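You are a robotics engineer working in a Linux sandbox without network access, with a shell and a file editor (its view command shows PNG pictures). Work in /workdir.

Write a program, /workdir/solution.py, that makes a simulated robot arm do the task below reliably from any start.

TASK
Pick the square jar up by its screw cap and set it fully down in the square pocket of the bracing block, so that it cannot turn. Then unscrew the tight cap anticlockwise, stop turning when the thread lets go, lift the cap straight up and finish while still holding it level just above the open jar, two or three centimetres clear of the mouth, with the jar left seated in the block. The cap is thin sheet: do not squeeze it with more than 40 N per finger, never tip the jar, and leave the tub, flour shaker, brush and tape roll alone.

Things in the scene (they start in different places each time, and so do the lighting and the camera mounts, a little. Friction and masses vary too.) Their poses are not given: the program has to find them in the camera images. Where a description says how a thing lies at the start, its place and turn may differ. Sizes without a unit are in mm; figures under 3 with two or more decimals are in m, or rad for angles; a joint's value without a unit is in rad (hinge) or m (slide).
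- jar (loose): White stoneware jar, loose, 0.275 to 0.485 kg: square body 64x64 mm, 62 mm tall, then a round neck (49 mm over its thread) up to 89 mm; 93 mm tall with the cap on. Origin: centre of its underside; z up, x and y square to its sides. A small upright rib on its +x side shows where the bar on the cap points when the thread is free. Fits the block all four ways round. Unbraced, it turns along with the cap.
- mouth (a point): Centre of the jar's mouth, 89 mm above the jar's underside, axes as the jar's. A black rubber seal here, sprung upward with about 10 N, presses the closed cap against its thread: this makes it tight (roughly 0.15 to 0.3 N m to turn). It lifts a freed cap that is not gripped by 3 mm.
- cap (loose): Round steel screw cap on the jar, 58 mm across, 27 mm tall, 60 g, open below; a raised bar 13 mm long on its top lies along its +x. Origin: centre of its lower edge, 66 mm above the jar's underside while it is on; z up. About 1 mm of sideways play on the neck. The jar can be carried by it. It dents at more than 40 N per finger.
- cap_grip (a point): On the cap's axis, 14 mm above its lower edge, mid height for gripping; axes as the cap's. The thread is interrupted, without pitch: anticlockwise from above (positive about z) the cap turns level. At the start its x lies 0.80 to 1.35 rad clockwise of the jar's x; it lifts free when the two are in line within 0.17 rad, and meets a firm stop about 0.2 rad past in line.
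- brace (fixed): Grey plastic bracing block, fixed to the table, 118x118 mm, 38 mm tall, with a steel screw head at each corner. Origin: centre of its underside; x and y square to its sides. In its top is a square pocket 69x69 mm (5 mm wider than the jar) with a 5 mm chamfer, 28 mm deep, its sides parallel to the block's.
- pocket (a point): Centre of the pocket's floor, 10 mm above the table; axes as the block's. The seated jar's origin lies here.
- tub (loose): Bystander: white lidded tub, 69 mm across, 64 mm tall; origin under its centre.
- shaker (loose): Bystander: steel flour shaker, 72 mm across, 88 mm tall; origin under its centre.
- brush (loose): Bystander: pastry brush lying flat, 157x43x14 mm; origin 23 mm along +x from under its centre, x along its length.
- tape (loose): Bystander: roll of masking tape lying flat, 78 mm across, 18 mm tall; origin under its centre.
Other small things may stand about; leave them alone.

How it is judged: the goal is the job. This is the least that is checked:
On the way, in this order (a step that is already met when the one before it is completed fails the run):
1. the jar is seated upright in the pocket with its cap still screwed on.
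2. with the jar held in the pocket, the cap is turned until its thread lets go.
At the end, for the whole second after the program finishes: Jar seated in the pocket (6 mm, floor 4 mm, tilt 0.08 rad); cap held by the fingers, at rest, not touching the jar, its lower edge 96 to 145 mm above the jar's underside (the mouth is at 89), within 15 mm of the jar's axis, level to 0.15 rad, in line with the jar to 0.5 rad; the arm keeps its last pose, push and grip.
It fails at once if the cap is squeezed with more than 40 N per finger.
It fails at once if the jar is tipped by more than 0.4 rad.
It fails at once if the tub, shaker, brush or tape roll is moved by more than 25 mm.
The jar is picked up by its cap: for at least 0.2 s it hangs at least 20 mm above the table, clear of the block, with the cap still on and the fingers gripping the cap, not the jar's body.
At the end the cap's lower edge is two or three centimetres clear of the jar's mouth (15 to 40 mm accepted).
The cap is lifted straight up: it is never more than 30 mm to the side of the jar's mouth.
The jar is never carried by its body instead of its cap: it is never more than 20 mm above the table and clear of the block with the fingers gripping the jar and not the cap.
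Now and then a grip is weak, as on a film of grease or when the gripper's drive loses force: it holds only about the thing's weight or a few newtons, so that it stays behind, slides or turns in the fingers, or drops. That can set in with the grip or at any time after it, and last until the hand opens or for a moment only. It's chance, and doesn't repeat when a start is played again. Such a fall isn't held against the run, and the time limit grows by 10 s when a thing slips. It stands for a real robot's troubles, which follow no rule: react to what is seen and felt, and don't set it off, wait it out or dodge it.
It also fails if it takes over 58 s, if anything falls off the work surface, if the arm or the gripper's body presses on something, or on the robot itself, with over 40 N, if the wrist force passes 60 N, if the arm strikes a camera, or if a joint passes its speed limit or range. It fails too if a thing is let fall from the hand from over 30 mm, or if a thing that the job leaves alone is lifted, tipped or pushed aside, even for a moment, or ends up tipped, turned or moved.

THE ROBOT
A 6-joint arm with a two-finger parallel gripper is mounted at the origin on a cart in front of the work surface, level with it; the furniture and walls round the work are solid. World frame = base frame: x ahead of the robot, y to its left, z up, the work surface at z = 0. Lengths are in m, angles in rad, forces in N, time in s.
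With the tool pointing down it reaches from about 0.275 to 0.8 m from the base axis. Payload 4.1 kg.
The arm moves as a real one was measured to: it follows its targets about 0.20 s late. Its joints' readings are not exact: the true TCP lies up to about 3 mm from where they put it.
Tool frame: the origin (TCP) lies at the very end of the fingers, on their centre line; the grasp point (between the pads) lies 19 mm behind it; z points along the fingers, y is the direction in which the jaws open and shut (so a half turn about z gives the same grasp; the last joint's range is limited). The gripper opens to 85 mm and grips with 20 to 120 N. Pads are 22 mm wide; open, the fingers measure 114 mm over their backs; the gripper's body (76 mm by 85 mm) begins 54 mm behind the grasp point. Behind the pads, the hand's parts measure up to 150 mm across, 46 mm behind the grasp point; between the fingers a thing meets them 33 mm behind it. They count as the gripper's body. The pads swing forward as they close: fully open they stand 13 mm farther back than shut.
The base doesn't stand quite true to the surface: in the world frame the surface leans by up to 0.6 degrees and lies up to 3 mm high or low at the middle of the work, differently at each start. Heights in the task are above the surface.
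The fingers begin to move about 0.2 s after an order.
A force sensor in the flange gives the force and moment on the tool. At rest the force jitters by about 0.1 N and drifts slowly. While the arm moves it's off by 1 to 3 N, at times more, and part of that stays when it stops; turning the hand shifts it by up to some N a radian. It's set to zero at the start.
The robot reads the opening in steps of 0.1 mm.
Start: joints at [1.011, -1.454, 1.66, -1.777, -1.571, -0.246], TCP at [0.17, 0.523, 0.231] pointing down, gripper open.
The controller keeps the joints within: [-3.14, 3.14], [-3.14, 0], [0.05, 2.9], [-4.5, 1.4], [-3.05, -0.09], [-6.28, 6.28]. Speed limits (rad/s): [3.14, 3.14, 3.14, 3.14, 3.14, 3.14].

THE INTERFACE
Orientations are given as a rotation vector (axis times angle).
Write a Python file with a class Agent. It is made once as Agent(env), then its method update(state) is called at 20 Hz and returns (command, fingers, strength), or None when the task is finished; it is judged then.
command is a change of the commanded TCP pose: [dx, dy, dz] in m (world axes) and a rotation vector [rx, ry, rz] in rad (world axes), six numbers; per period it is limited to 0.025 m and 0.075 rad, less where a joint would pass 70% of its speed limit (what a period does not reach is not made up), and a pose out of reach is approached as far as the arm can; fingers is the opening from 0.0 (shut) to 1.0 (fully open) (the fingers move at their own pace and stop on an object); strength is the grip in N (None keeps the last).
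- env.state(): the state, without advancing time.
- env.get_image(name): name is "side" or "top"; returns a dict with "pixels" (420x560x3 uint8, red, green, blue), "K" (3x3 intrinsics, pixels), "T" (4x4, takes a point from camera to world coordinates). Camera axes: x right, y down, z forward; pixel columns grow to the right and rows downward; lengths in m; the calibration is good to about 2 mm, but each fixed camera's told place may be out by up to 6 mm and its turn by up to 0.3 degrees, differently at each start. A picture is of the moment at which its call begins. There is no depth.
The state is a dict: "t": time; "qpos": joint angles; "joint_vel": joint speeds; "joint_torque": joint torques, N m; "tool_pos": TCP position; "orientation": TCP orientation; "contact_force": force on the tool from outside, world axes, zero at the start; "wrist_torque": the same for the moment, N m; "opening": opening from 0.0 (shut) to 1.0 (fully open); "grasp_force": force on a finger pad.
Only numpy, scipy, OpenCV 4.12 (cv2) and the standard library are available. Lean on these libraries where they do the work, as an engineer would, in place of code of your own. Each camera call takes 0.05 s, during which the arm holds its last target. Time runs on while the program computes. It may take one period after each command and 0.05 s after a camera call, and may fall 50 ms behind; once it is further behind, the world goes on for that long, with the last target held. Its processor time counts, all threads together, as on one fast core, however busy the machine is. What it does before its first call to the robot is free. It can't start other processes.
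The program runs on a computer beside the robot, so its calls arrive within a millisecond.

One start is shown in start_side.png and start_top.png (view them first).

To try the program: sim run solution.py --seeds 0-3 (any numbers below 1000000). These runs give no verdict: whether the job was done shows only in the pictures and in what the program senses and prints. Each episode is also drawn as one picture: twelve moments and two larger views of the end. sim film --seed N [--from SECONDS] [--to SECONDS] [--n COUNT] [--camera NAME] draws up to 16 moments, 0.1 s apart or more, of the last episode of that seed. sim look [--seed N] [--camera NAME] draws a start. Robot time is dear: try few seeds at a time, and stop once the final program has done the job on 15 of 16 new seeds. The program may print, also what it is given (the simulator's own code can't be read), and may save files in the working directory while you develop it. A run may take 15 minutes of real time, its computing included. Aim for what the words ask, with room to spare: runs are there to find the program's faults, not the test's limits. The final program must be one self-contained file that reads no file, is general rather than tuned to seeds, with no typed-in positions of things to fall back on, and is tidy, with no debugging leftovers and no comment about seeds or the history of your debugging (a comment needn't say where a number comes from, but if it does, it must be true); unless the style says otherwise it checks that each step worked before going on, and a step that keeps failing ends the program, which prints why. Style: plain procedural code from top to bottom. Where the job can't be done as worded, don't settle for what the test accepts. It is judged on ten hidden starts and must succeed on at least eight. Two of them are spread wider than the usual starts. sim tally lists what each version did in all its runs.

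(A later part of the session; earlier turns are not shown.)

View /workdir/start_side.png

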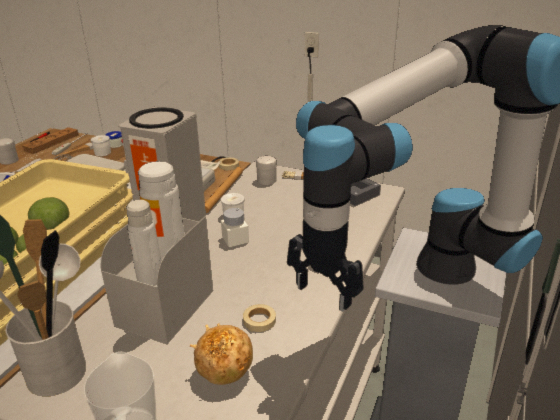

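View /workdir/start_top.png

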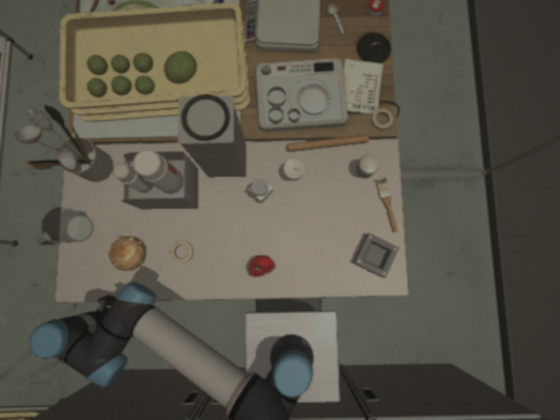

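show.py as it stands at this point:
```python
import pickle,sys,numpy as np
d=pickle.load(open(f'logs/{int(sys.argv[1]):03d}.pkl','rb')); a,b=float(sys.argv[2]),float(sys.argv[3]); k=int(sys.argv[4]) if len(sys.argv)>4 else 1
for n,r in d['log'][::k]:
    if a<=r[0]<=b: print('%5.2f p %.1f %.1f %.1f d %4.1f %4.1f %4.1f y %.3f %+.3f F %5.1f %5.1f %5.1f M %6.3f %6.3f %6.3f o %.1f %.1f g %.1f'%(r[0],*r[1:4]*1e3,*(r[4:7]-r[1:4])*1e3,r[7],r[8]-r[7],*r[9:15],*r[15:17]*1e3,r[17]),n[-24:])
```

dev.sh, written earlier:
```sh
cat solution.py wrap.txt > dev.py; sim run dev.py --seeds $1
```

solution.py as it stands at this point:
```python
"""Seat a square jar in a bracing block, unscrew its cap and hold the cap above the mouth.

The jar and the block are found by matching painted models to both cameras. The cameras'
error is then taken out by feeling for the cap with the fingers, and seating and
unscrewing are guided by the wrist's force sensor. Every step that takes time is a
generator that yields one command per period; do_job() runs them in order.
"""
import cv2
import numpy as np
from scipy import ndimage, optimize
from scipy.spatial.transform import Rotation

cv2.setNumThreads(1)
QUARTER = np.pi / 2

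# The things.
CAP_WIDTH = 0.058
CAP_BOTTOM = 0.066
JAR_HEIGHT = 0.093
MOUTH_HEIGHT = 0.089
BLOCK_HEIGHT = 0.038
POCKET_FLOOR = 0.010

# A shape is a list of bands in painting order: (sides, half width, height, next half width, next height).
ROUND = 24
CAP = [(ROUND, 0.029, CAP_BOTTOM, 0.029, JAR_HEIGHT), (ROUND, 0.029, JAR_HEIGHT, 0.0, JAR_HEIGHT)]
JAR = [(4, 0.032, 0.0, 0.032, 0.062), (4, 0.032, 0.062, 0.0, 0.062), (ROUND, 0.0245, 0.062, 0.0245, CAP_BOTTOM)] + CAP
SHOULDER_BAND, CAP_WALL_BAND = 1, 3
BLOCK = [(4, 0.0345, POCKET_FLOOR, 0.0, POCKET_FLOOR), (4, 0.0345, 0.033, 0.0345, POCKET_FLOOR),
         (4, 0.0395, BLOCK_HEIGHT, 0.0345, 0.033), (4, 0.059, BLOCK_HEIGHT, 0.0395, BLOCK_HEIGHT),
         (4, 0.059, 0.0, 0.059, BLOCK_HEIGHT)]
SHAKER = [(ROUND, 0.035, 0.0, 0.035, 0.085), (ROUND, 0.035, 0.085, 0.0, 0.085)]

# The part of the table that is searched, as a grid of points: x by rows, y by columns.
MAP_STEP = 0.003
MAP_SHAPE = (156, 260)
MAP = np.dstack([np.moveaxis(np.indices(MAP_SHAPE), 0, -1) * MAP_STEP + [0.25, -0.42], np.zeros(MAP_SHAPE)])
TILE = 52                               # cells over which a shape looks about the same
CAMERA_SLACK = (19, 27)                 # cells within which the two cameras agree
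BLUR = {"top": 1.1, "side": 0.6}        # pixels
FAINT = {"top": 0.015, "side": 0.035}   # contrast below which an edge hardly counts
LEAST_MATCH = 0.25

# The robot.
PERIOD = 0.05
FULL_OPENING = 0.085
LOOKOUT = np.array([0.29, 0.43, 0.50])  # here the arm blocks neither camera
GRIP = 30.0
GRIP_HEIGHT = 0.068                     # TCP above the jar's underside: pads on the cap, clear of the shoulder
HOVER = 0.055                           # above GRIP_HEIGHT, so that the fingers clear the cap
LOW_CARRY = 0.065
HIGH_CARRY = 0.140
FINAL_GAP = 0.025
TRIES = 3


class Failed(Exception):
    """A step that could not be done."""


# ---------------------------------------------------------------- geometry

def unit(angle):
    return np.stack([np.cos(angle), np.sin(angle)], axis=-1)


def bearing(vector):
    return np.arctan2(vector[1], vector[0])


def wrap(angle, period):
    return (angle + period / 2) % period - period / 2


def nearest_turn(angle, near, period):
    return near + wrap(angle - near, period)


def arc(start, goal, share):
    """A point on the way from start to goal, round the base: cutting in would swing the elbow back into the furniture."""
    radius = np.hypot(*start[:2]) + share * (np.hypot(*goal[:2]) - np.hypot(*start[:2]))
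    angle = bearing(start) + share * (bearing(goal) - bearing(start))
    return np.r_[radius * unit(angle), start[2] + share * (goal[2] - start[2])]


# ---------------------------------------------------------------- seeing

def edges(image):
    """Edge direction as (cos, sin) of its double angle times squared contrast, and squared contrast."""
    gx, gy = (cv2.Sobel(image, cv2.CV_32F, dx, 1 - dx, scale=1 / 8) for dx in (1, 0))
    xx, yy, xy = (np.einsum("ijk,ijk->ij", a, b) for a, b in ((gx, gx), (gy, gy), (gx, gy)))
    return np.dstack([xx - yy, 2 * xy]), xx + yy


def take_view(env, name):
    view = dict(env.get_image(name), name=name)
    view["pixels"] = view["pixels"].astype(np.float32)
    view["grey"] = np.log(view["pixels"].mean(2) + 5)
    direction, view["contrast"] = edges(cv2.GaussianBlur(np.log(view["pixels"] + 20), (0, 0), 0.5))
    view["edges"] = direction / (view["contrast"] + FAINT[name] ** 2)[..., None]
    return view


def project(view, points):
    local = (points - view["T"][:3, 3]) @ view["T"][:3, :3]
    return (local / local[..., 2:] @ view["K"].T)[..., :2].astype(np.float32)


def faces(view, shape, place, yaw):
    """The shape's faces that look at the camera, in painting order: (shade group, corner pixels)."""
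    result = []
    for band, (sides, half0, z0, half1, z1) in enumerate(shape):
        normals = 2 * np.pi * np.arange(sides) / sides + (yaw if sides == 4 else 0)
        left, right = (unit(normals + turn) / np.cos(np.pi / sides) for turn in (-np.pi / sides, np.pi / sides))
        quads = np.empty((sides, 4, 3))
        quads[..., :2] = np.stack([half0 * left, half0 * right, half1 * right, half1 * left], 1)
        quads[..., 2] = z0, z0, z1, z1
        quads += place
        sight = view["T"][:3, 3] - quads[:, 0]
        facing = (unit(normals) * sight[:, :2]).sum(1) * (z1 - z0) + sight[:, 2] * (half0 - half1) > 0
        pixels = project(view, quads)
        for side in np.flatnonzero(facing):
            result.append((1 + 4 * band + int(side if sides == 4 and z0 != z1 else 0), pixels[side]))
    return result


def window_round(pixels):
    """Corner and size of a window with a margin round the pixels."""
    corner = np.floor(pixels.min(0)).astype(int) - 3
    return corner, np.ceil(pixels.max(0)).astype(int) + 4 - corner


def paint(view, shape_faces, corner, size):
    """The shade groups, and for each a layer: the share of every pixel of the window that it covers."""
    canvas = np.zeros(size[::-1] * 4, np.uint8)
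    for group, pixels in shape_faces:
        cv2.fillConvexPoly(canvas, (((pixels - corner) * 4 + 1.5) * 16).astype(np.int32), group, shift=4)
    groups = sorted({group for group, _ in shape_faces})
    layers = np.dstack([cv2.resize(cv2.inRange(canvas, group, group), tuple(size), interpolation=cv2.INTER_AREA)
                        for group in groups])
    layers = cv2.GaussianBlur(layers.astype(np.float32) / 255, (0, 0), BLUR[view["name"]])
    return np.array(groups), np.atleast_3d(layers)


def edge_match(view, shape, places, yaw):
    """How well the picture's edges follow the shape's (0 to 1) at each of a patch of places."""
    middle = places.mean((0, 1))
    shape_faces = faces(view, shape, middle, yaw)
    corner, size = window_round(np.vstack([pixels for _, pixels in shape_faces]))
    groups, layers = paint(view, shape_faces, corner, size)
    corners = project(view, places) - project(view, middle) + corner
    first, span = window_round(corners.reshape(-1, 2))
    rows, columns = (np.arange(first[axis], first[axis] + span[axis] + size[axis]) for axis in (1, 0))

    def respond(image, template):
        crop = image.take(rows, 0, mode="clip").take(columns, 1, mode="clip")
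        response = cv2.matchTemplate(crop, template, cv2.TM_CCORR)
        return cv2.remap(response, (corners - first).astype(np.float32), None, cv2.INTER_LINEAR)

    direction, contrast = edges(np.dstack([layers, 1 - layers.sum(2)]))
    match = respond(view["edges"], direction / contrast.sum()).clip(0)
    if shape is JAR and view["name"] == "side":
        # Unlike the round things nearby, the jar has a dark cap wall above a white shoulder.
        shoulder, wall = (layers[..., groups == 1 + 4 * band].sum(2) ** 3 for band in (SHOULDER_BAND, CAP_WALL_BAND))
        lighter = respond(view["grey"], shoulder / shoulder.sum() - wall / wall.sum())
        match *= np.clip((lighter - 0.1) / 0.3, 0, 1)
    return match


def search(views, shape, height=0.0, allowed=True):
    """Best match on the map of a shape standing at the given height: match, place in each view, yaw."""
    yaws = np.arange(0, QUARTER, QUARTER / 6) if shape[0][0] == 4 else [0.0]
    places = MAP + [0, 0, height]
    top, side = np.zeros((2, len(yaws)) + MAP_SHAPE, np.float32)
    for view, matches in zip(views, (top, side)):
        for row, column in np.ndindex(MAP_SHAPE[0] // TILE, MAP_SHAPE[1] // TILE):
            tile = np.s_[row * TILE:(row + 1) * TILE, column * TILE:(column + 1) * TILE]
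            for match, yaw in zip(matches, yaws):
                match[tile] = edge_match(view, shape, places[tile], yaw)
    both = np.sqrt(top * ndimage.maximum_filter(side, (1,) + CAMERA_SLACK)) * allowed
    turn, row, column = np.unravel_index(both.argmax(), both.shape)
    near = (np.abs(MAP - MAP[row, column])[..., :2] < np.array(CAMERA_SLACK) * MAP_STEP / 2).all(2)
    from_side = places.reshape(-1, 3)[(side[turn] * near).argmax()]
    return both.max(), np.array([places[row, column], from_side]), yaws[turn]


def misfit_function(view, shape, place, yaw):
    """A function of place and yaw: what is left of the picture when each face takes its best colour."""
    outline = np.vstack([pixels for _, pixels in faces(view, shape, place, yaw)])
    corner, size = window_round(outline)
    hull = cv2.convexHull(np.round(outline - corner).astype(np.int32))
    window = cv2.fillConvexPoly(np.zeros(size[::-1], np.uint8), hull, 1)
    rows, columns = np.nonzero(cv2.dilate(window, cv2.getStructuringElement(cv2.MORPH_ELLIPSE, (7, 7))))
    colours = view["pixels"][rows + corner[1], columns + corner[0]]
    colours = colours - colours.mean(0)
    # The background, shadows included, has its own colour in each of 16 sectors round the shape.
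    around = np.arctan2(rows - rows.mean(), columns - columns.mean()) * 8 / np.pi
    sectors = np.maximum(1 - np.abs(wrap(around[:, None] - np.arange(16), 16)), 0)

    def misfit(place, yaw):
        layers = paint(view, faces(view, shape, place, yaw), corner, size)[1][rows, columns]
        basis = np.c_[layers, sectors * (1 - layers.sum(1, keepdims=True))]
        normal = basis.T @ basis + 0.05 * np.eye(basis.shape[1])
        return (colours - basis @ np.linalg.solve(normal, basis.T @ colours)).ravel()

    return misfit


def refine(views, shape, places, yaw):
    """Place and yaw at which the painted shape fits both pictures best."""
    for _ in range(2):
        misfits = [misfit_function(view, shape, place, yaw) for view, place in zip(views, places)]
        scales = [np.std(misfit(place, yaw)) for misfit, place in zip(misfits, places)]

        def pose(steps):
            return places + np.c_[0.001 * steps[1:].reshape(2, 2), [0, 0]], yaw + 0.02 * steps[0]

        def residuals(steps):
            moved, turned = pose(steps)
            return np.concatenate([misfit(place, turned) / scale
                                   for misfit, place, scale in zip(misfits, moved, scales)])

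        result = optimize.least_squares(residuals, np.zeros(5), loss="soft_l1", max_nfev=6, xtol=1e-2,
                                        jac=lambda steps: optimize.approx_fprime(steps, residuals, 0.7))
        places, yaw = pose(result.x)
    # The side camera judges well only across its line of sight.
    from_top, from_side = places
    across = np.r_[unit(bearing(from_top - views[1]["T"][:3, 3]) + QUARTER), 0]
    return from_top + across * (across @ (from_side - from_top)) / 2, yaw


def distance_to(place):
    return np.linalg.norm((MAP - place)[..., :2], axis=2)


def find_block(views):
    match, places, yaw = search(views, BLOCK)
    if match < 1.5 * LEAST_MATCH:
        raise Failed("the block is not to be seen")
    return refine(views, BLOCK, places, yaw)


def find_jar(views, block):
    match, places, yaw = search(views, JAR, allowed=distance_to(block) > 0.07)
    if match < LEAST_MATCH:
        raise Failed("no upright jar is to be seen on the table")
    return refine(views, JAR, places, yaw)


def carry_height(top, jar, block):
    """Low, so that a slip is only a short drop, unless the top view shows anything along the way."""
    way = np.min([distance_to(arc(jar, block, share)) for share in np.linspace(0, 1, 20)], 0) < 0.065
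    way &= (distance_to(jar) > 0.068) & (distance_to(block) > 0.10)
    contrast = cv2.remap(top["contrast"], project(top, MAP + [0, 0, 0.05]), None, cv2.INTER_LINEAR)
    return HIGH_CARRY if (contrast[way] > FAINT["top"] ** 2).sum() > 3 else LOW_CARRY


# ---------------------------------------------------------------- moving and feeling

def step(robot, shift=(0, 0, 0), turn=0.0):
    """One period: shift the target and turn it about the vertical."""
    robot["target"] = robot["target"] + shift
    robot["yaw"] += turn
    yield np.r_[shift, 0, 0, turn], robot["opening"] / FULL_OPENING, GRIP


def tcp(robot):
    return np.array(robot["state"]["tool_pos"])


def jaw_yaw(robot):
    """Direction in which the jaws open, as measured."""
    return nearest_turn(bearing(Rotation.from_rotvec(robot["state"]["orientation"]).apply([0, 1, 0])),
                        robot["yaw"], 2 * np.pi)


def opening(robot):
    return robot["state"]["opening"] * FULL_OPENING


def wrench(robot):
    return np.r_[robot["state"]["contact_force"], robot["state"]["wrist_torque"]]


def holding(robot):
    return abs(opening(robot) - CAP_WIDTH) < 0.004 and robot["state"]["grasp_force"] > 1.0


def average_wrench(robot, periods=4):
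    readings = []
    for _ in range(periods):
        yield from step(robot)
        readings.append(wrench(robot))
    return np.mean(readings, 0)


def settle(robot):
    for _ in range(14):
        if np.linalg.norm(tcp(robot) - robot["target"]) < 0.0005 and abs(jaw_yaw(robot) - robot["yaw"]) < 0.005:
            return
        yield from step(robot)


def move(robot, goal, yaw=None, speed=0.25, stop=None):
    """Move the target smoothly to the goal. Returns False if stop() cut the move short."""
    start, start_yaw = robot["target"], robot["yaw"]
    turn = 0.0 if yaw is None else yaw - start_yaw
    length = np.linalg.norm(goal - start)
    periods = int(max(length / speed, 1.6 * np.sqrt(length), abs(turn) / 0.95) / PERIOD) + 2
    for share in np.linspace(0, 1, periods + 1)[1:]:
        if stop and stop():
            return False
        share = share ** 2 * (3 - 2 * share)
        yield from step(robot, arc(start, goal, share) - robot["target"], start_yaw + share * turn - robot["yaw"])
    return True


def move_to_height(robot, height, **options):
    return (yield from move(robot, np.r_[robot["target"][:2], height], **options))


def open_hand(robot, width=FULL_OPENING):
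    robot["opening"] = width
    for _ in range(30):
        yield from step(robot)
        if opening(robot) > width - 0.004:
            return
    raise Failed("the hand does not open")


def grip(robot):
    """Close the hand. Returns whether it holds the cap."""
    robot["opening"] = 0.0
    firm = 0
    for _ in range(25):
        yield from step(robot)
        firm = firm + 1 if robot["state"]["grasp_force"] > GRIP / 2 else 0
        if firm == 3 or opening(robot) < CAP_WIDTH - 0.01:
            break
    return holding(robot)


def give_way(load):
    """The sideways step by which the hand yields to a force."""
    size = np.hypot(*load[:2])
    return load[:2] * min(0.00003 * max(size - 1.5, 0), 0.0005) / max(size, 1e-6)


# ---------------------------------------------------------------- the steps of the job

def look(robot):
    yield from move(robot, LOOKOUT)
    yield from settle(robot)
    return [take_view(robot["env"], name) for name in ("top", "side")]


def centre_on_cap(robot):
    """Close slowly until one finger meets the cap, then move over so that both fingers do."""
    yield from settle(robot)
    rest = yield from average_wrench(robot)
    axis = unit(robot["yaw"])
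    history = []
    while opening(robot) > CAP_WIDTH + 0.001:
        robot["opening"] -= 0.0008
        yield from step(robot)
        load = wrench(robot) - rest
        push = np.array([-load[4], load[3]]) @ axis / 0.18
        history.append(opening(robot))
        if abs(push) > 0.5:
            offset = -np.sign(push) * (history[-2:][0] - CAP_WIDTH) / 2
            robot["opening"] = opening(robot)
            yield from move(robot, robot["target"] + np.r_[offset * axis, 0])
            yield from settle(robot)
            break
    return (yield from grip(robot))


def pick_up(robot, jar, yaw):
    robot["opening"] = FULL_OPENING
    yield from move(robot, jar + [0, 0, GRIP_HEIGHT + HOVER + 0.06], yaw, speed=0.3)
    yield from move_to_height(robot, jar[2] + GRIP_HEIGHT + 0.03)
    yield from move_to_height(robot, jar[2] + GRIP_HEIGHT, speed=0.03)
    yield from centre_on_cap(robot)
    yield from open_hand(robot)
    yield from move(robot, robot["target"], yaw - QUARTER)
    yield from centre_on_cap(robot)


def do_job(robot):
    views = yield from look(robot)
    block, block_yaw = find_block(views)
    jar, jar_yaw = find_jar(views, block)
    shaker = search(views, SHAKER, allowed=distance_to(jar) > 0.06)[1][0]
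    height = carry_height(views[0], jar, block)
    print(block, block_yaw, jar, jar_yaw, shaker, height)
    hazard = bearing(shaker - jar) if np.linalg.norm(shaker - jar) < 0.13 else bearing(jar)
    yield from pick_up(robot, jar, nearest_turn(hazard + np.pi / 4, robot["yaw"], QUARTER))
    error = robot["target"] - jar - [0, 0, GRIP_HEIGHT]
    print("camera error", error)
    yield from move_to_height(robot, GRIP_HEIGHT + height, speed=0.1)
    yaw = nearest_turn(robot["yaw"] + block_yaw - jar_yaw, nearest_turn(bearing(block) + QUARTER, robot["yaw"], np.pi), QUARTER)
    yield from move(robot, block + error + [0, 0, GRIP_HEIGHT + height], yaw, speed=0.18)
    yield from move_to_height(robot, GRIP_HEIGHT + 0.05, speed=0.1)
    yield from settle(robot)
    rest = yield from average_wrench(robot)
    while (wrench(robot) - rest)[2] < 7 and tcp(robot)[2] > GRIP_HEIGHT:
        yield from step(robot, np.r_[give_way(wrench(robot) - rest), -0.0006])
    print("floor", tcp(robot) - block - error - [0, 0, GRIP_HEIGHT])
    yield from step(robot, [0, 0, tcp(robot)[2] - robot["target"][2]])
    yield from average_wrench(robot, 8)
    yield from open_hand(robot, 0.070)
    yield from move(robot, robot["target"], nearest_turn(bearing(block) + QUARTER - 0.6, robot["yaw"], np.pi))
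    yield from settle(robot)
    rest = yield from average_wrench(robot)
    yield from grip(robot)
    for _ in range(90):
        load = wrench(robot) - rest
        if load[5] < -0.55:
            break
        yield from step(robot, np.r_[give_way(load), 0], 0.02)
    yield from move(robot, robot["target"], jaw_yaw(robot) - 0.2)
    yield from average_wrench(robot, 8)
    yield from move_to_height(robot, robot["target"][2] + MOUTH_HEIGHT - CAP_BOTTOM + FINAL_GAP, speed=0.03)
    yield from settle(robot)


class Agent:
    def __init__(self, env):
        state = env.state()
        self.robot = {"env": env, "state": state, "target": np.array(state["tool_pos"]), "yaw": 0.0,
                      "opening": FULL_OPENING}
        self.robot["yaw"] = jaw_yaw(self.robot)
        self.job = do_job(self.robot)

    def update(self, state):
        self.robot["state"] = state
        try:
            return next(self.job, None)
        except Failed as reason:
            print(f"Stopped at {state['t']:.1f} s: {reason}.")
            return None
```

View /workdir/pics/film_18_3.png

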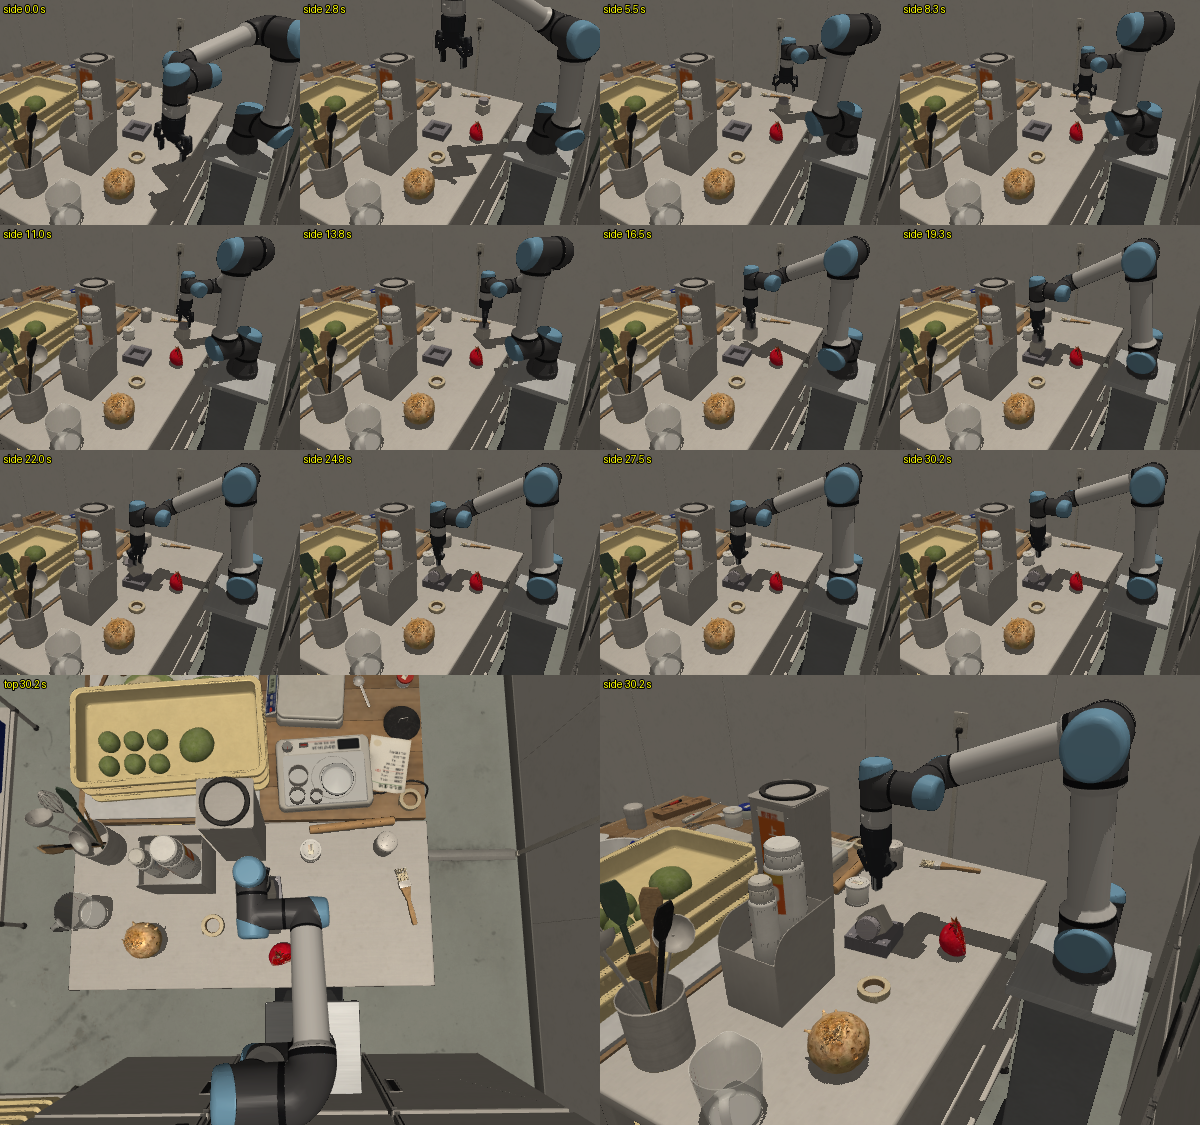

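```bash
cd /workdir; sed -i 's/offset = -np.sign(push)/offset = np.sign(push)/; s/^GRIP = 30.0/GRIP = 26.0/' solution.py; sh dev.sh 3;  python3 show.py 1 13.2 14.5 2; python3 show.py 1 18.3 22.5 4;  python3 show.py 1 22.5 30 2
```

```text
seed 3: ran (31.78 s, 0.68 s of it while the program computed)
  peaks (forces smoothed over 0.04 s; joint_speed as a share of its limit): {'wrist_N': 9.02, 'joint_speed': 0.42}
  printed:
    log 1
    [0.5151 0.1521 0.    ] 0.09833565890271263 [ 0.386  -0.1755  0.    ] 1.2108958894669541 [ 0.685 -0.261  0.   ] 0.065
    camera error [-0.0011  0.0051  0.    ]
    floor [-0.0001  0.      0.0131]
seed 3 drawn, picture: /workdir/pics/film_19_3.png
1 run
13.28 p 386.7 -175.2 68.0 d -0.3  0.7  0.0 y -1.212 -0.000 F  -0.0  -1.6   0.0 M  0.175  0.099 -0.016 o 67.5 67.5 g 0.4 ck_up/centre_on_cap/move
13.38 p 386.7 -175.2 68.0 d -1.5  4.0  0.0 y -1.212 -0.000 F   0.4  -2.0  -0.6 M  0.025 -0.005 -0.023 o 65.9 67.5 g 0.1 ck_up/centre_on_cap/move
13.48 p 386.3 -174.2 68.0 d -1.4  3.7 -0.0 y -1.212 +0.000 F   0.9  -2.3  -0.4 M -0.045 -0.012 -0.032 o 64.3 67.5 g 0.0 _up/centre_on_cap/settle
13.58 p 385.6 -172.4 68.0 d -0.7  1.9  0.0 y -1.212 +0.000 F   0.3  -2.0  -1.9 M -0.021  0.020 -0.012 o 67.5 67.5 g 0.0 _up/centre_on_cap/settle
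13.68 p 385.2 -171.2 68.0 d -0.3  0.7  0.0 y -1.212 -0.000 F   1.0  -2.1  -0.5 M -0.020  0.015 -0.034 o 67.5 67.5 g 0.0 _up/centre_on_cap/settle
13.78 p 385.0 -170.8 68.0 d -0.1  0.3  0.0 y -1.212 -0.000 F   0.4  -2.6  -0.4 M -0.036  0.013 -0.017 o 67.5 0.0 g 0.0 ck_up/centre_on_cap/grip
13.88 p 384.9 -170.6 68.0 d -0.0  0.1 -0.0 y -1.212 +0.000 F   0.6  -2.0  -0.7 M -0.027  0.008 -0.021 o 67.5 0.0 g 0.0 ck_up/centre_on_cap/grip
13.98 p 384.9 -170.5 68.0 d -0.0  0.0 -0.0 y -1.212 +0.000 F   0.4  -2.1  -0.6 M -0.036 -0.010 -0.003 o 67.5 0.0 g 0.0 ck_up/centre_on_cap/grip
14.08 p 385.0 -170.6 68.2 d -0.1  0.2 -0.2 y -1.212 +0.000 F  -2.1  -0.2   7.7 M  0.391  0.589 -0.029 o 56.7 0.0 g 31.1 ck_up/centre_on_cap/grip
14.18 p 385.0 -170.6 68.3 d -0.2  0.2  0.5 y -1.212 -0.000 F  -1.8  -0.9   6.3 M  0.229  0.477 -0.008 o 56.7 0.0 g 31.1 move_to_height/move
14.28 p 385.0 -170.6 68.4 d -0.1  0.2  6.4 y -1.212 -0.000 F  -0.1  -1.7   3.2 M -0.003  0.194 -0.025 o 56.7 0.0 g 30.8 move_to_height/move
14.38 p 384.6 -170.3 69.3 d  0.2 -0.2 15.5 y -1.212 -0.000 F   0.7  -2.0  -6.0 M -0.049  0.040 -0.017 o 56.5 0.0 g 29.8 move_to_height/move
14.48 p 384.6 -170.2 73.9 d  0.3 -0.3 23.4 y -1.212 +0.000 F   0.6  -1.5  -7.1 M -0.042  0.013 -0.002 o 56.5 0.0 g 29.8 move_to_height/move
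18.38 p 513.7 157.2 112.1 d  0.3  0.0 -2.5 y -0.754 -0.000 F   1.3  -1.7  -4.4 M -0.023 -0.034 -0.026 o 56.5 0.0 g 29.9 
18.58 p 513.7 157.2 109.7 d  0.3  0.0 -2.5 y -0.754 -0.000 F   1.1  -1.6  -5.5 M -0.020 -0.023 -0.010 o 56.5 0.0 g 29.9 
18.78 p 513.7 157.2 107.3 d  0.3  0.0 -2.5 y -0.754 -0.000 F   0.7  -0.9  -5.4 M -0.020 -0.028 -0.006 o 56.5 0.0 g 29.9 
18.98 p 513.7 157.2 104.9 d  0.3  0.0 -2.5 y -0.754 -0.000 F   0.4  -0.7  -4.7 M -0.029 -0.032 -0.012 o 56.5 0.0 g 29.9 
19.18 p 513.7 157.2 102.5 d  0.3  0.0 -2.5 y -0.754 -0.000 F   0.1  -1.7  -5.0 M -0.026 -0.033 -0.011 o 56.5 0.0 g 29.9 
19.38 p 513.7 157.2 100.1 d  0.3  0.0 -2.5 y -0.754 -0.000 F   0.5  -1.7  -4.7 M -0.047 -0.027 -0.030 o 56.5 0.0 g 29.9 
19.58 p 513.7 157.2 97.7 d  0.3  0.0 -2.5 y -0.754 +0.000 F   0.7  -1.2  -5.0 M -0.050 -0.032 -0.016 o 56.5 0.0 g 29.9 
19.78 p 513.7 157.2 95.3 d  0.3  0.0 -2.5 y -0.754 -0.000 F   1.0  -1.9  -4.8 M -0.029 -0.047 -0.006 o 56.5 0.0 g 29.9 
19.98 p 513.7 157.2 92.9 d  0.3  0.0 -2.5 y -0.754 -0.000 F   0.4  -0.3  -4.3 M -0.007 -0.025 -0.002 o 56.5 0.0 g 29.9 
20.18 p 513.7 157.2 90.5 d  0.3  0.0 -2.5 y -0.754 -0.000 F   0.4  -1.7  -5.1 M -0.028 -0.026 -0.010 o 56.5 0.0 g 29.9 
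20.38 p 513.7 157.2 88.1 d  0.3  0.0 -2.5 y -0.754 -0.000 F  -0.0  -1.1  -5.5 M -0.012 -0.027 -0.001 o 56.5 0.0 g 29.9 
20.58 p 513.7 157.2 85.7 d  0.3  0.0 -2.5 y -0.754 -0.000 F   0.9  -0.9  -4.9 M -0.011 -0.017 -0.011 o 56.5 0.0 g 29.9 
20.78 p 513.7 157.2 83.3 d  0.3  0.0 -2.5 y -0.754 -0.000 F   0.1  -1.6  -5.0 M -0.022 -0.007 -0.001 o 56.5 0.0 g 29.9 
20.98 p 513.8 157.2 81.1 d  0.1 -0.0  0.0 y -0.754 -0.000 F  -0.6  -0.6   2.2 M -0.045  0.231 -0.014 o 56.7 0.0 g 30.6 
21.18 p 514.2 157.2 81.0 d -0.2 -0.0  0.1 y -0.754 -0.000 F  -0.0  -0.6   2.5 M -0.064  0.037 -0.017 o 56.7 0.0 g 30.7 average_wrench
21.38 p 514.1 157.2 81.1 d -0.1  0.0 -0.0 y -0.754 -0.000 F   1.5  -1.1  -0.5 M -0.131 -0.356  0.009 o 56.5 0.0 g 30.3 average_wrench
21.58 p 514.1 157.2 81.1 d -0.1  0.0 -0.0 y -0.754 -0.000 F   1.7  -1.1  -0.5 M -0.149 -0.371  0.007 o 56.5 70.0 g 30.3 open_hand
21.78 p 514.0 157.2 81.1 d -0.0  0.0  0.0 y -0.754 -0.020 F   0.5  -1.0  -0.1 M -0.038 -0.009 -0.005 o 70.0 70.0 g 0.0 move
21.98 p 514.0 157.2 81.1 d -0.0 -0.0 -0.0 y -0.778 -0.140 F   0.5  -1.2  -0.6 M -0.018 -0.003  0.000 o 70.0 70.0 g 0.0 move
22.18 p 514.0 157.2 81.1 d -0.0  0.0  0.0 y -0.898 -0.254 F   0.3  -1.9  -0.0 M -0.033 -0.001 -0.018 o 70.0 70.0 g 0.0 move
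22.38 p 514.0 157.2 81.1 d -0.0  0.0  0.0 y -1.110 -0.310 F  -0.6  -0.9  -0.8 M -0.031  0.011 -0.015 o 70.0 70.0 g 0.0 move
22.58 p 514.0 157.2 81.1 d  0.0  0.0  0.0 y -1.367 -0.301 F   0.6  -3.1   0.2 M -0.027 -0.006 -0.023 o 70.0 70.0 g 0.0 move
22.68 p 514.0 157.2 81.1 d  0.0  0.0  0.0 y -1.495 -0.271 F   0.5  -3.6   1.1 M -0.057  0.002 -0.026 o 70.0 70.0 g 0.0 move
22.78 p 514.0 157.2 81.1 d -0.0  0.0  0.0 y -1.613 -0.225 F   1.2  -2.3  -0.5 M -0.041 -0.008 -0.013 o 70.0 70.0 g 0.0 move
22.88 p 514.0 157.2 81.1 d -0.0  0.0 -0.0 y -1.716 -0.162 F  -0.2  -3.1  -0.3 M -0.041  0.009 -0.023 o 70.0 70.0 g 0.0 move
22.98 p 514.0 157.2 81.1 d -0.0  0.0  0.0 y -1.795 -0.088 F   0.9  -3.2  -0.4 M -0.048  0.002 -0.031 o 70.0 70.0 g 0.0 settle
23.08 p 514.0 157.2 81.1 d -0.0  0.0  0.0 y -1.845 -0.039 F   0.1  -2.8  -0.5 M -0.031  0.001 -0.035 o 70.0 70.0 g 0.0 settle
23.18 p 514.0 157.2 81.1 d -0.0  0.0  0.0 y -1.868 -0.015 F   0.3  -3.0   0.5 M -0.049  0.017 -0.004 o 70.0 70.0 g 0.0 settle
23.28 p 514.0 157.2 81.1 d  0.0  0.0  0.0 y -1.878 -0.006 F   0.7  -2.9  -0.5 M -0.055 -0.015 -0.049 o 70.0 70.0 g 0.0 settle
23.38 p 514.0 157.2 81.1 d -0.0  0.0  0.0 y -1.881 -0.002 F   0.7  -3.2  -0.4 M -0.046 -0.003 -0.026 o 70.0 70.0 g 0.0 average_wrench
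23.48 p 514.0 157.2 81.1 d  0.0 -0.0  0.0 y -1.883 -0.001 F   0.4  -2.9  -0.5 M -0.044 -0.006 -0.025 o 70.0 70.0 g 0.0 average_wrench
23.58 p 514.0 157.2 81.1 d -0.0  0.0  0.0 y -1.883 -0.000 F   0.5  -3.4  -0.7 M -0.062  0.022 -0.026 o 70.0 0.0 g 0.0 grip
23.68 p 514.0 157.2 81.1 d -0.0  0.0 -0.0 y -1.884 -0.000 F   0.7  -3.1  -0.8 M -0.050 -0.017 -0.016 o 70.0 0.0 g 0.0 grip
23.78 p 514.0 157.2 81.1 d -0.0  0.0  0.0 y -1.884 -0.000 F   0.5  -3.2  -0.9 M -0.049 -0.007 -0.017 o 64.3 0.0 g 0.0 grip
23.88 p 514.1 157.2 81.4 d -0.2 -0.1 -0.3 y -1.884 -0.000 F  -1.3  -2.9   3.4 M  0.051  0.344 -0.008 o 56.8 0.0 g 29.1 grip
23.98 p 514.1 157.2 81.4 d -0.1 -0.0 -0.2 y -1.884 +0.040 F  -0.6  -3.3   3.4 M  0.070  0.241 -0.016 o 56.8 0.0 g 29.1 
24.08 p 514.2 157.2 81.4 d -0.2 -0.0 -0.3 y -1.875 +0.071 F   0.7  -2.6   2.6 M  0.057  0.008 -0.057 o 56.8 0.0 g 29.0 
24.18 p 514.2 157.2 81.4 d -0.2 -0.0 -0.3 y -1.850 +0.086 F  -0.3  -2.9   2.5 M  0.018 -0.001 -0.066 o 56.8 0.0 g 29.0 
24.28 p 514.2 157.2 81.4 d -0.2 -0.0 -0.3 y -1.816 +0.092 F   0.4  -2.8   2.8 M  0.001  0.009 -0.052 o 56.8 0.0 g 29.0 
24.38 p 514.2 157.2 81.4 d -0.2  0.0 -0.3 y -1.778 +0.095 F   0.2  -2.6   2.9 M -0.112 -0.043 -0.083 o 56.8 0.0 g 29.0 
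24.48 p 514.2 157.2 81.4 d -0.2  0.0 -0.3 y -1.739 +0.096 F   0.1  -3.7   3.0 M -0.101 -0.022 -0.097 o 56.8 0.0 g 29.1 
24.58 p 514.2 157.2 81.4 d -0.2  0.0 -0.3 y -1.700 +0.096 F   0.4  -3.2   3.4 M -0.099 -0.007 -0.091 o 56.8 0.0 g 29.1 
24.68 p 514.2 157.2 81.4 d -0.2  0.0 -0.3 y -1.660 +0.096 F   0.8  -3.7   3.2 M -0.101 -0.010 -0.096 o 56.8 0.0 g 29.1 
24.78 p 514.2 157.2 81.4 d -0.2  0.0 -0.3 y -1.620 +0.096 F   0.2  -3.1   2.8 M -0.125  0.016 -0.088 o 56.8 0.0 g 29.1 
24.88 p 514.2 157.2 81.4 d -0.2  0.0 -0.2 y -1.580 +0.096 F   0.1  -2.8   3.1 M -0.118  0.007 -0.090 o 56.8 0.0 g 29.1 
24.98 p 514.2 157.1 81.4 d -0.2  0.1 -0.3 y -1.540 +0.096 F   0.2  -1.4   2.1 M -0.126  0.009 -0.101 o 56.8 0.0 g 29.1 
25.08 p 514.2 157.2 81.4 d -0.2  0.0 -0.3 y -1.500 +0.096 F   0.3  -2.2   2.5 M -0.158  0.034 -0.092 o 56.8 0.0 g 29.1 
25.18 p 514.2 157.2 81.4 d -0.2  0.0 -0.3 y -1.460 +0.096 F   1.3  -2.5   3.5 M -0.158  0.052 -0.073 o 56.8 0.0 g 29.1 
25.28 p 514.2 157.2 81.4 d -0.2  0.0 -0.3 y -1.420 +0.096 F   0.9  -2.0   2.7 M -0.152  0.089 -0.077 o 56.8 0.0 g 29.1 
25.38 p 514.2 157.2 81.4 d -0.2  0.0 -0.3 y -1.380 +0.096 F   0.7  -2.3   3.0 M -0.182  0.098 -0.088 o 56.8 0.0 g 29.1 
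25.48 p 514.2 157.2 81.4 d -0.2  0.0 -0.3 y -1.340 +0.096 F   0.4  -3.2   3.3 M -0.205  0.088 -0.080 o 56.8 0.0 g 29.1 
25.58 p 514.2 157.2 81.4 d -0.2  0.0 -0.3 y -1.300 +0.096 F  -0.3  -2.0   2.9 M -0.216  0.101 -0.074 o 56.8 0.0 g 29.1 
25.68 p 514.1 157.2 81.4 d -0.2  0.0 -0.3 y -1.260 +0.096 F  -0.2  -3.2   3.6 M -0.225  0.121 -0.093 o 56.8 0.0 g 29.1 
25.78 p 514.1 157.2 81.4 d -0.2  0.0 -0.2 y -1.220 +0.096 F  -0.1  -1.9   3.5 M -0.254  0.110 -0.079 o 56.8 0.0 g 29.1 
25.88 p 514.1 157.2 81.3 d -0.2  0.1 -0.2 y -1.180 +0.096 F  -0.2  -2.3   3.9 M -0.248  0.138 -0.080 o 56.8 0.0 g 29.1 
25.98 p 514.1 157.2 81.3 d -0.2  0.1 -0.2 y -1.140 +0.096 F   0.1  -2.5   1.4 M -0.259  0.141 -0.076 o 56.8 0.0 g 29.1 
26.08 p 514.1 157.2 81.3 d -0.2  0.1 -0.2 y -1.100 +0.096 F  -1.3  -1.2   1.8 M -0.275  0.173 -0.073 o 56.8 0.0 g 29.1 
26.18 p 514.1 157.1 81.3 d -0.2  0.1 -0.2 y -1.060 +0.096 F   0.4  -1.5   3.2 M -0.316  0.150 -0.071 o 56.8 0.0 g 29.1 
26.28 p 514.1 157.2 81.4 d -0.2  0.1 -0.3 y -1.020 +0.096 F  -0.2  -1.7   3.3 M -0.320  0.179 -0.072 o 56.8 0.0 g 29.1 
26.38 p 514.1 157.2 81.4 d -0.2  0.1 -0.3 y -0.980 +0.096 F   0.4  -2.9   3.6 M -0.356  0.210 -0.092 o 56.8 0.0 g 29.1 
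26.48 p 514.1 157.2 81.4 d -0.2  0.1 -0.3 y -0.940 +0.096 F  -0.2  -2.2   4.1 M -0.353  0.283 -0.073 o 56.8 0.0 g 29.2 
26.58 p 514.2 157.2 81.5 d -0.3  0.1 -0.4 y -0.900 +0.096 F  -1.6  -2.2   6.2 M -0.317  0.383 -0.079 o 56.8 0.0 g 29.3 
26.68 p 514.2 157.2 81.6 d -0.4  0.1 -0.5 y -0.860 +0.096 F  -1.2  -1.9   6.9 M -0.324  0.475 -0.038 o 56.8 0.0 g 29.4 
26.78 p 514.3 157.2 81.6 d -0.4  0.1 -0.5 y -0.820 +0.096 F  -0.5  -1.5   6.9 M -0.313  0.365 -0.063 o 56.8 0.0 g 29.4 
26.88 p 514.2 157.2 81.7 d -0.4  0.1 -0.6 y -0.780 +0.096 F  -0.2  -2.1   7.4 M -0.303  0.300 -0.059 o 56.8 0.0 g 29.4 
26.98 p 514.2 157.2 81.7 d -0.4  0.1 -0.6 y -0.740 +0.096 F  -0.2  -2.3   6.5 M -0.331  0.275 -0.047 o 56.8 0.0 g 29.4 
27.08 p 514.2 157.3 81.7 d -0.4  0.1 -0.6 y -0.700 +0.096 F  -1.0  -2.3   7.1 M -0.356  0.277 -0.039 o 56.8 0.0 g 29.4 
27.18 p 514.2 157.3 81.7 d -0.4  0.1 -0.6 y -0.660 +0.096 F  -1.2  -2.5   6.2 M -0.371  0.289 -0.053 o 56.8 0.0 g 29.4 
27.28 p 514.2 157.3 81.7 d -0.5  0.1 -0.6 y -0.620 +0.096 F  -1.6  -1.3   6.7 M -0.342  0.281 -0.052 o 56.8 0.0 g 29.4 
27.38 p 514.2 157.3 81.7 d -0.5  0.2 -0.6 y -0.580 +0.096 F  -0.8  -1.4   7.4 M -0.355  0.265 -0.045 o 56.8 0.0 g 29.4 
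27.48 p 514.2 157.3 81.7 d -0.5  0.2 -0.6 y -0.540 +0.096 F  -0.7  -1.7   6.7 M -0.389  0.242 -0.027 o 56.8 0.0 g 29.4 
27.58 p 514.1 157.3 81.7 d -0.5  0.2 -0.6 y -0.500 +0.096 F  -0.3  -2.2   5.6 M -0.444  0.206 -0.049 o 56.8 0.0 g 29.4 
27.68 p 514.1 157.3 81.7 d -0.5  0.2 -0.6 y -0.460 +0.096 F  -0.7  -4.7   6.8 M -0.888  0.209 -0.281 o 56.8 0.0 g 29.4 
27.78 p 514.0 157.0 81.6 d -0.4  0.4 -0.5 y -0.421 +0.062 F  -2.8  -5.2   6.7 M -1.183  0.547 -1.062 o 56.8 0.0 g 29.6 move
27.88 p 514.0 157.2 81.6 d -0.4  0.3 -0.4 y -0.385 -0.067 F   0.3  -1.2   4.5 M -0.276 -0.096 -1.578 o 56.8 0.0 g 29.8 move
27.98 p 514.0 157.2 81.5 d -0.4  0.3 -0.4 y -0.388 -0.177 F   0.8  -2.4   4.1 M -0.433 -0.119 -1.070 o 56.8 0.0 g 29.7 move
28.08 p 514.1 157.2 81.6 d -0.5  0.2 -0.5 y -0.446 -0.175 F   1.3  -1.7   4.7 M -0.318 -0.198  0.005 o 56.8 0.0 g 29.6 move
28.18 p 514.2 157.4 81.8 d -0.6 -0.0 -0.6 y -0.525 -0.096 F   2.2  -0.7   6.0 M  0.072 -0.275  0.020 o 56.8 0.0 g 29.8 average_wrench
28.28 p 514.2 157.5 81.8 d -0.6 -0.1 -0.7 y -0.579 -0.041 F   1.8  -0.2   6.8 M  0.123 -0.329  0.048 o 56.8 0.0 g 29.8 average_wrench
28.38 p 514.2 157.5 81.8 d -0.6 -0.1 -0.7 y -0.604 -0.016 F   1.7  -0.0   6.8 M  0.137 -0.339  0.021 o 56.8 0.0 g 29.8 average_wrench
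28.48 p 514.2 157.5 81.8 d -0.6 -0.1 -0.7 y -0.615 -0.006 F   1.7   0.5   6.8 M  0.139 -0.336  0.057 o 56.8 0.0 g 29.8 average_wrench
28.58 p 514.2 157.5 81.8 d -0.6 -0.1 -0.2 y -0.618 -0.002 F   1.8   0.3   6.4 M  0.152 -0.359  0.031 o 56.8 0.0 g 29.8 move_to_height/move
28.68 p 514.2 157.5 81.9 d -0.6 -0.1  1.2 y -0.620 -0.001 F   1.8   0.3   6.4 M  0.123 -0.368  0.031 o 56.8 0.0 g 29.7 move_to_height/move
28.78 p 514.1 157.5 82.3 d -0.5 -0.1  3.0 y -0.620 -0.000 F   2.1   0.7   5.7 M  0.157 -0.435  0.037 o 56.8 0.0 g 29.6 move_to_height/move
28.88 p 514.1 157.5 83.4 d -0.5 -0.0  4.8 y -0.621 -0.000 F   2.5  -0.1   2.5 M  0.040 -0.432  0.022 o 56.8 0.0 g 29.5 move_to_height/move
28.98 p 513.6 157.4 84.8 d -0.0  0.0  6.8 y -0.621 -0.000 F   0.5  -1.1  -1.7 M -0.024  0.004 -0.009 o 56.8 0.0 g 29.1 move_to_height/move
29.08 p 513.5 157.4 87.3 d  0.0  0.0  8.2 y -0.621 -0.000 F   0.6  -0.9  -1.5 M -0.034 -0.010 -0.008 o 56.8 0.0 g 29.1 move_to_height/move
29.18 p 513.6 157.4 90.5 d  0.0  0.0  9.2 y -0.621 -0.000 F   0.2  -0.2  -2.2 M -0.021 -0.011  0.011 o 56.8 0.0 g 29.1 move_to_height/move
29.28 p 513.6 157.4 94.1 d  0.0  0.0  9.9 y -0.621 +0.000 F   0.1  -0.6  -1.2 M -0.007  0.001 -0.005 o 56.8 0.0 g 29.1 move_to_height/move
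29.38 p 513.6 157.4 98.1 d  0.0 -0.0 10.3 y -0.621 -0.000 F   0.5  -0.5  -0.7 M -0.025 -0.018 -0.017 o 56.8 0.0 g 29.1 move_to_height/move
29.48 p 513.6 157.4 102.3 d  0.0  0.0 10.3 y -0.621 +0.000 F   0.8  -0.0  -1.4 M -0.020 -0.003 -0.010 o 56.8 0.0 g 29.1 move_to_height/move
29.58 p 513.6 157.4 106.6 d  0.0  0.0 10.1 y -0.621 -0.000 F   0.7  -0.2  -1.7 M -0.013 -0.011  0.005 o 56.8 0.0 g 29.1 move_to_height/move
29.68 p 513.6 157.4 110.8 d  0.0 -0.0  9.5 y -0.621 -0.000 F   1.0  -0.4  -1.6 M -0.013 -0.016  0.004 o 56.8 0.0 g 29.1 move_to_height/move
29.78 p 513.6 157.4 114.9 d  0.0  0.0  8.7 y -0.621 +0.000 F   0.7  -0.2  -1.9 M -0.012 -0.008 -0.006 o 56.8 0.0 g 29.1 move_to_height/move
29.88 p 513.6 157.4 118.6 d -0.0 -0.0  7.5 y -0.621 -0.000 F   1.4  -1.1  -1.2 M -0.029 -0.010 -0.014 o 56.8 0.0 g 29.1 move_to_height/move
29.98 p 513.6 157.4 122.0 d -0.0  0.0  6.0 y -0.621 +0.000 F   0.5  -1.0  -1.3 M -0.019 -0.015 -0.014 o 56.8 0.0 g 29.1 move_to_height/move
```

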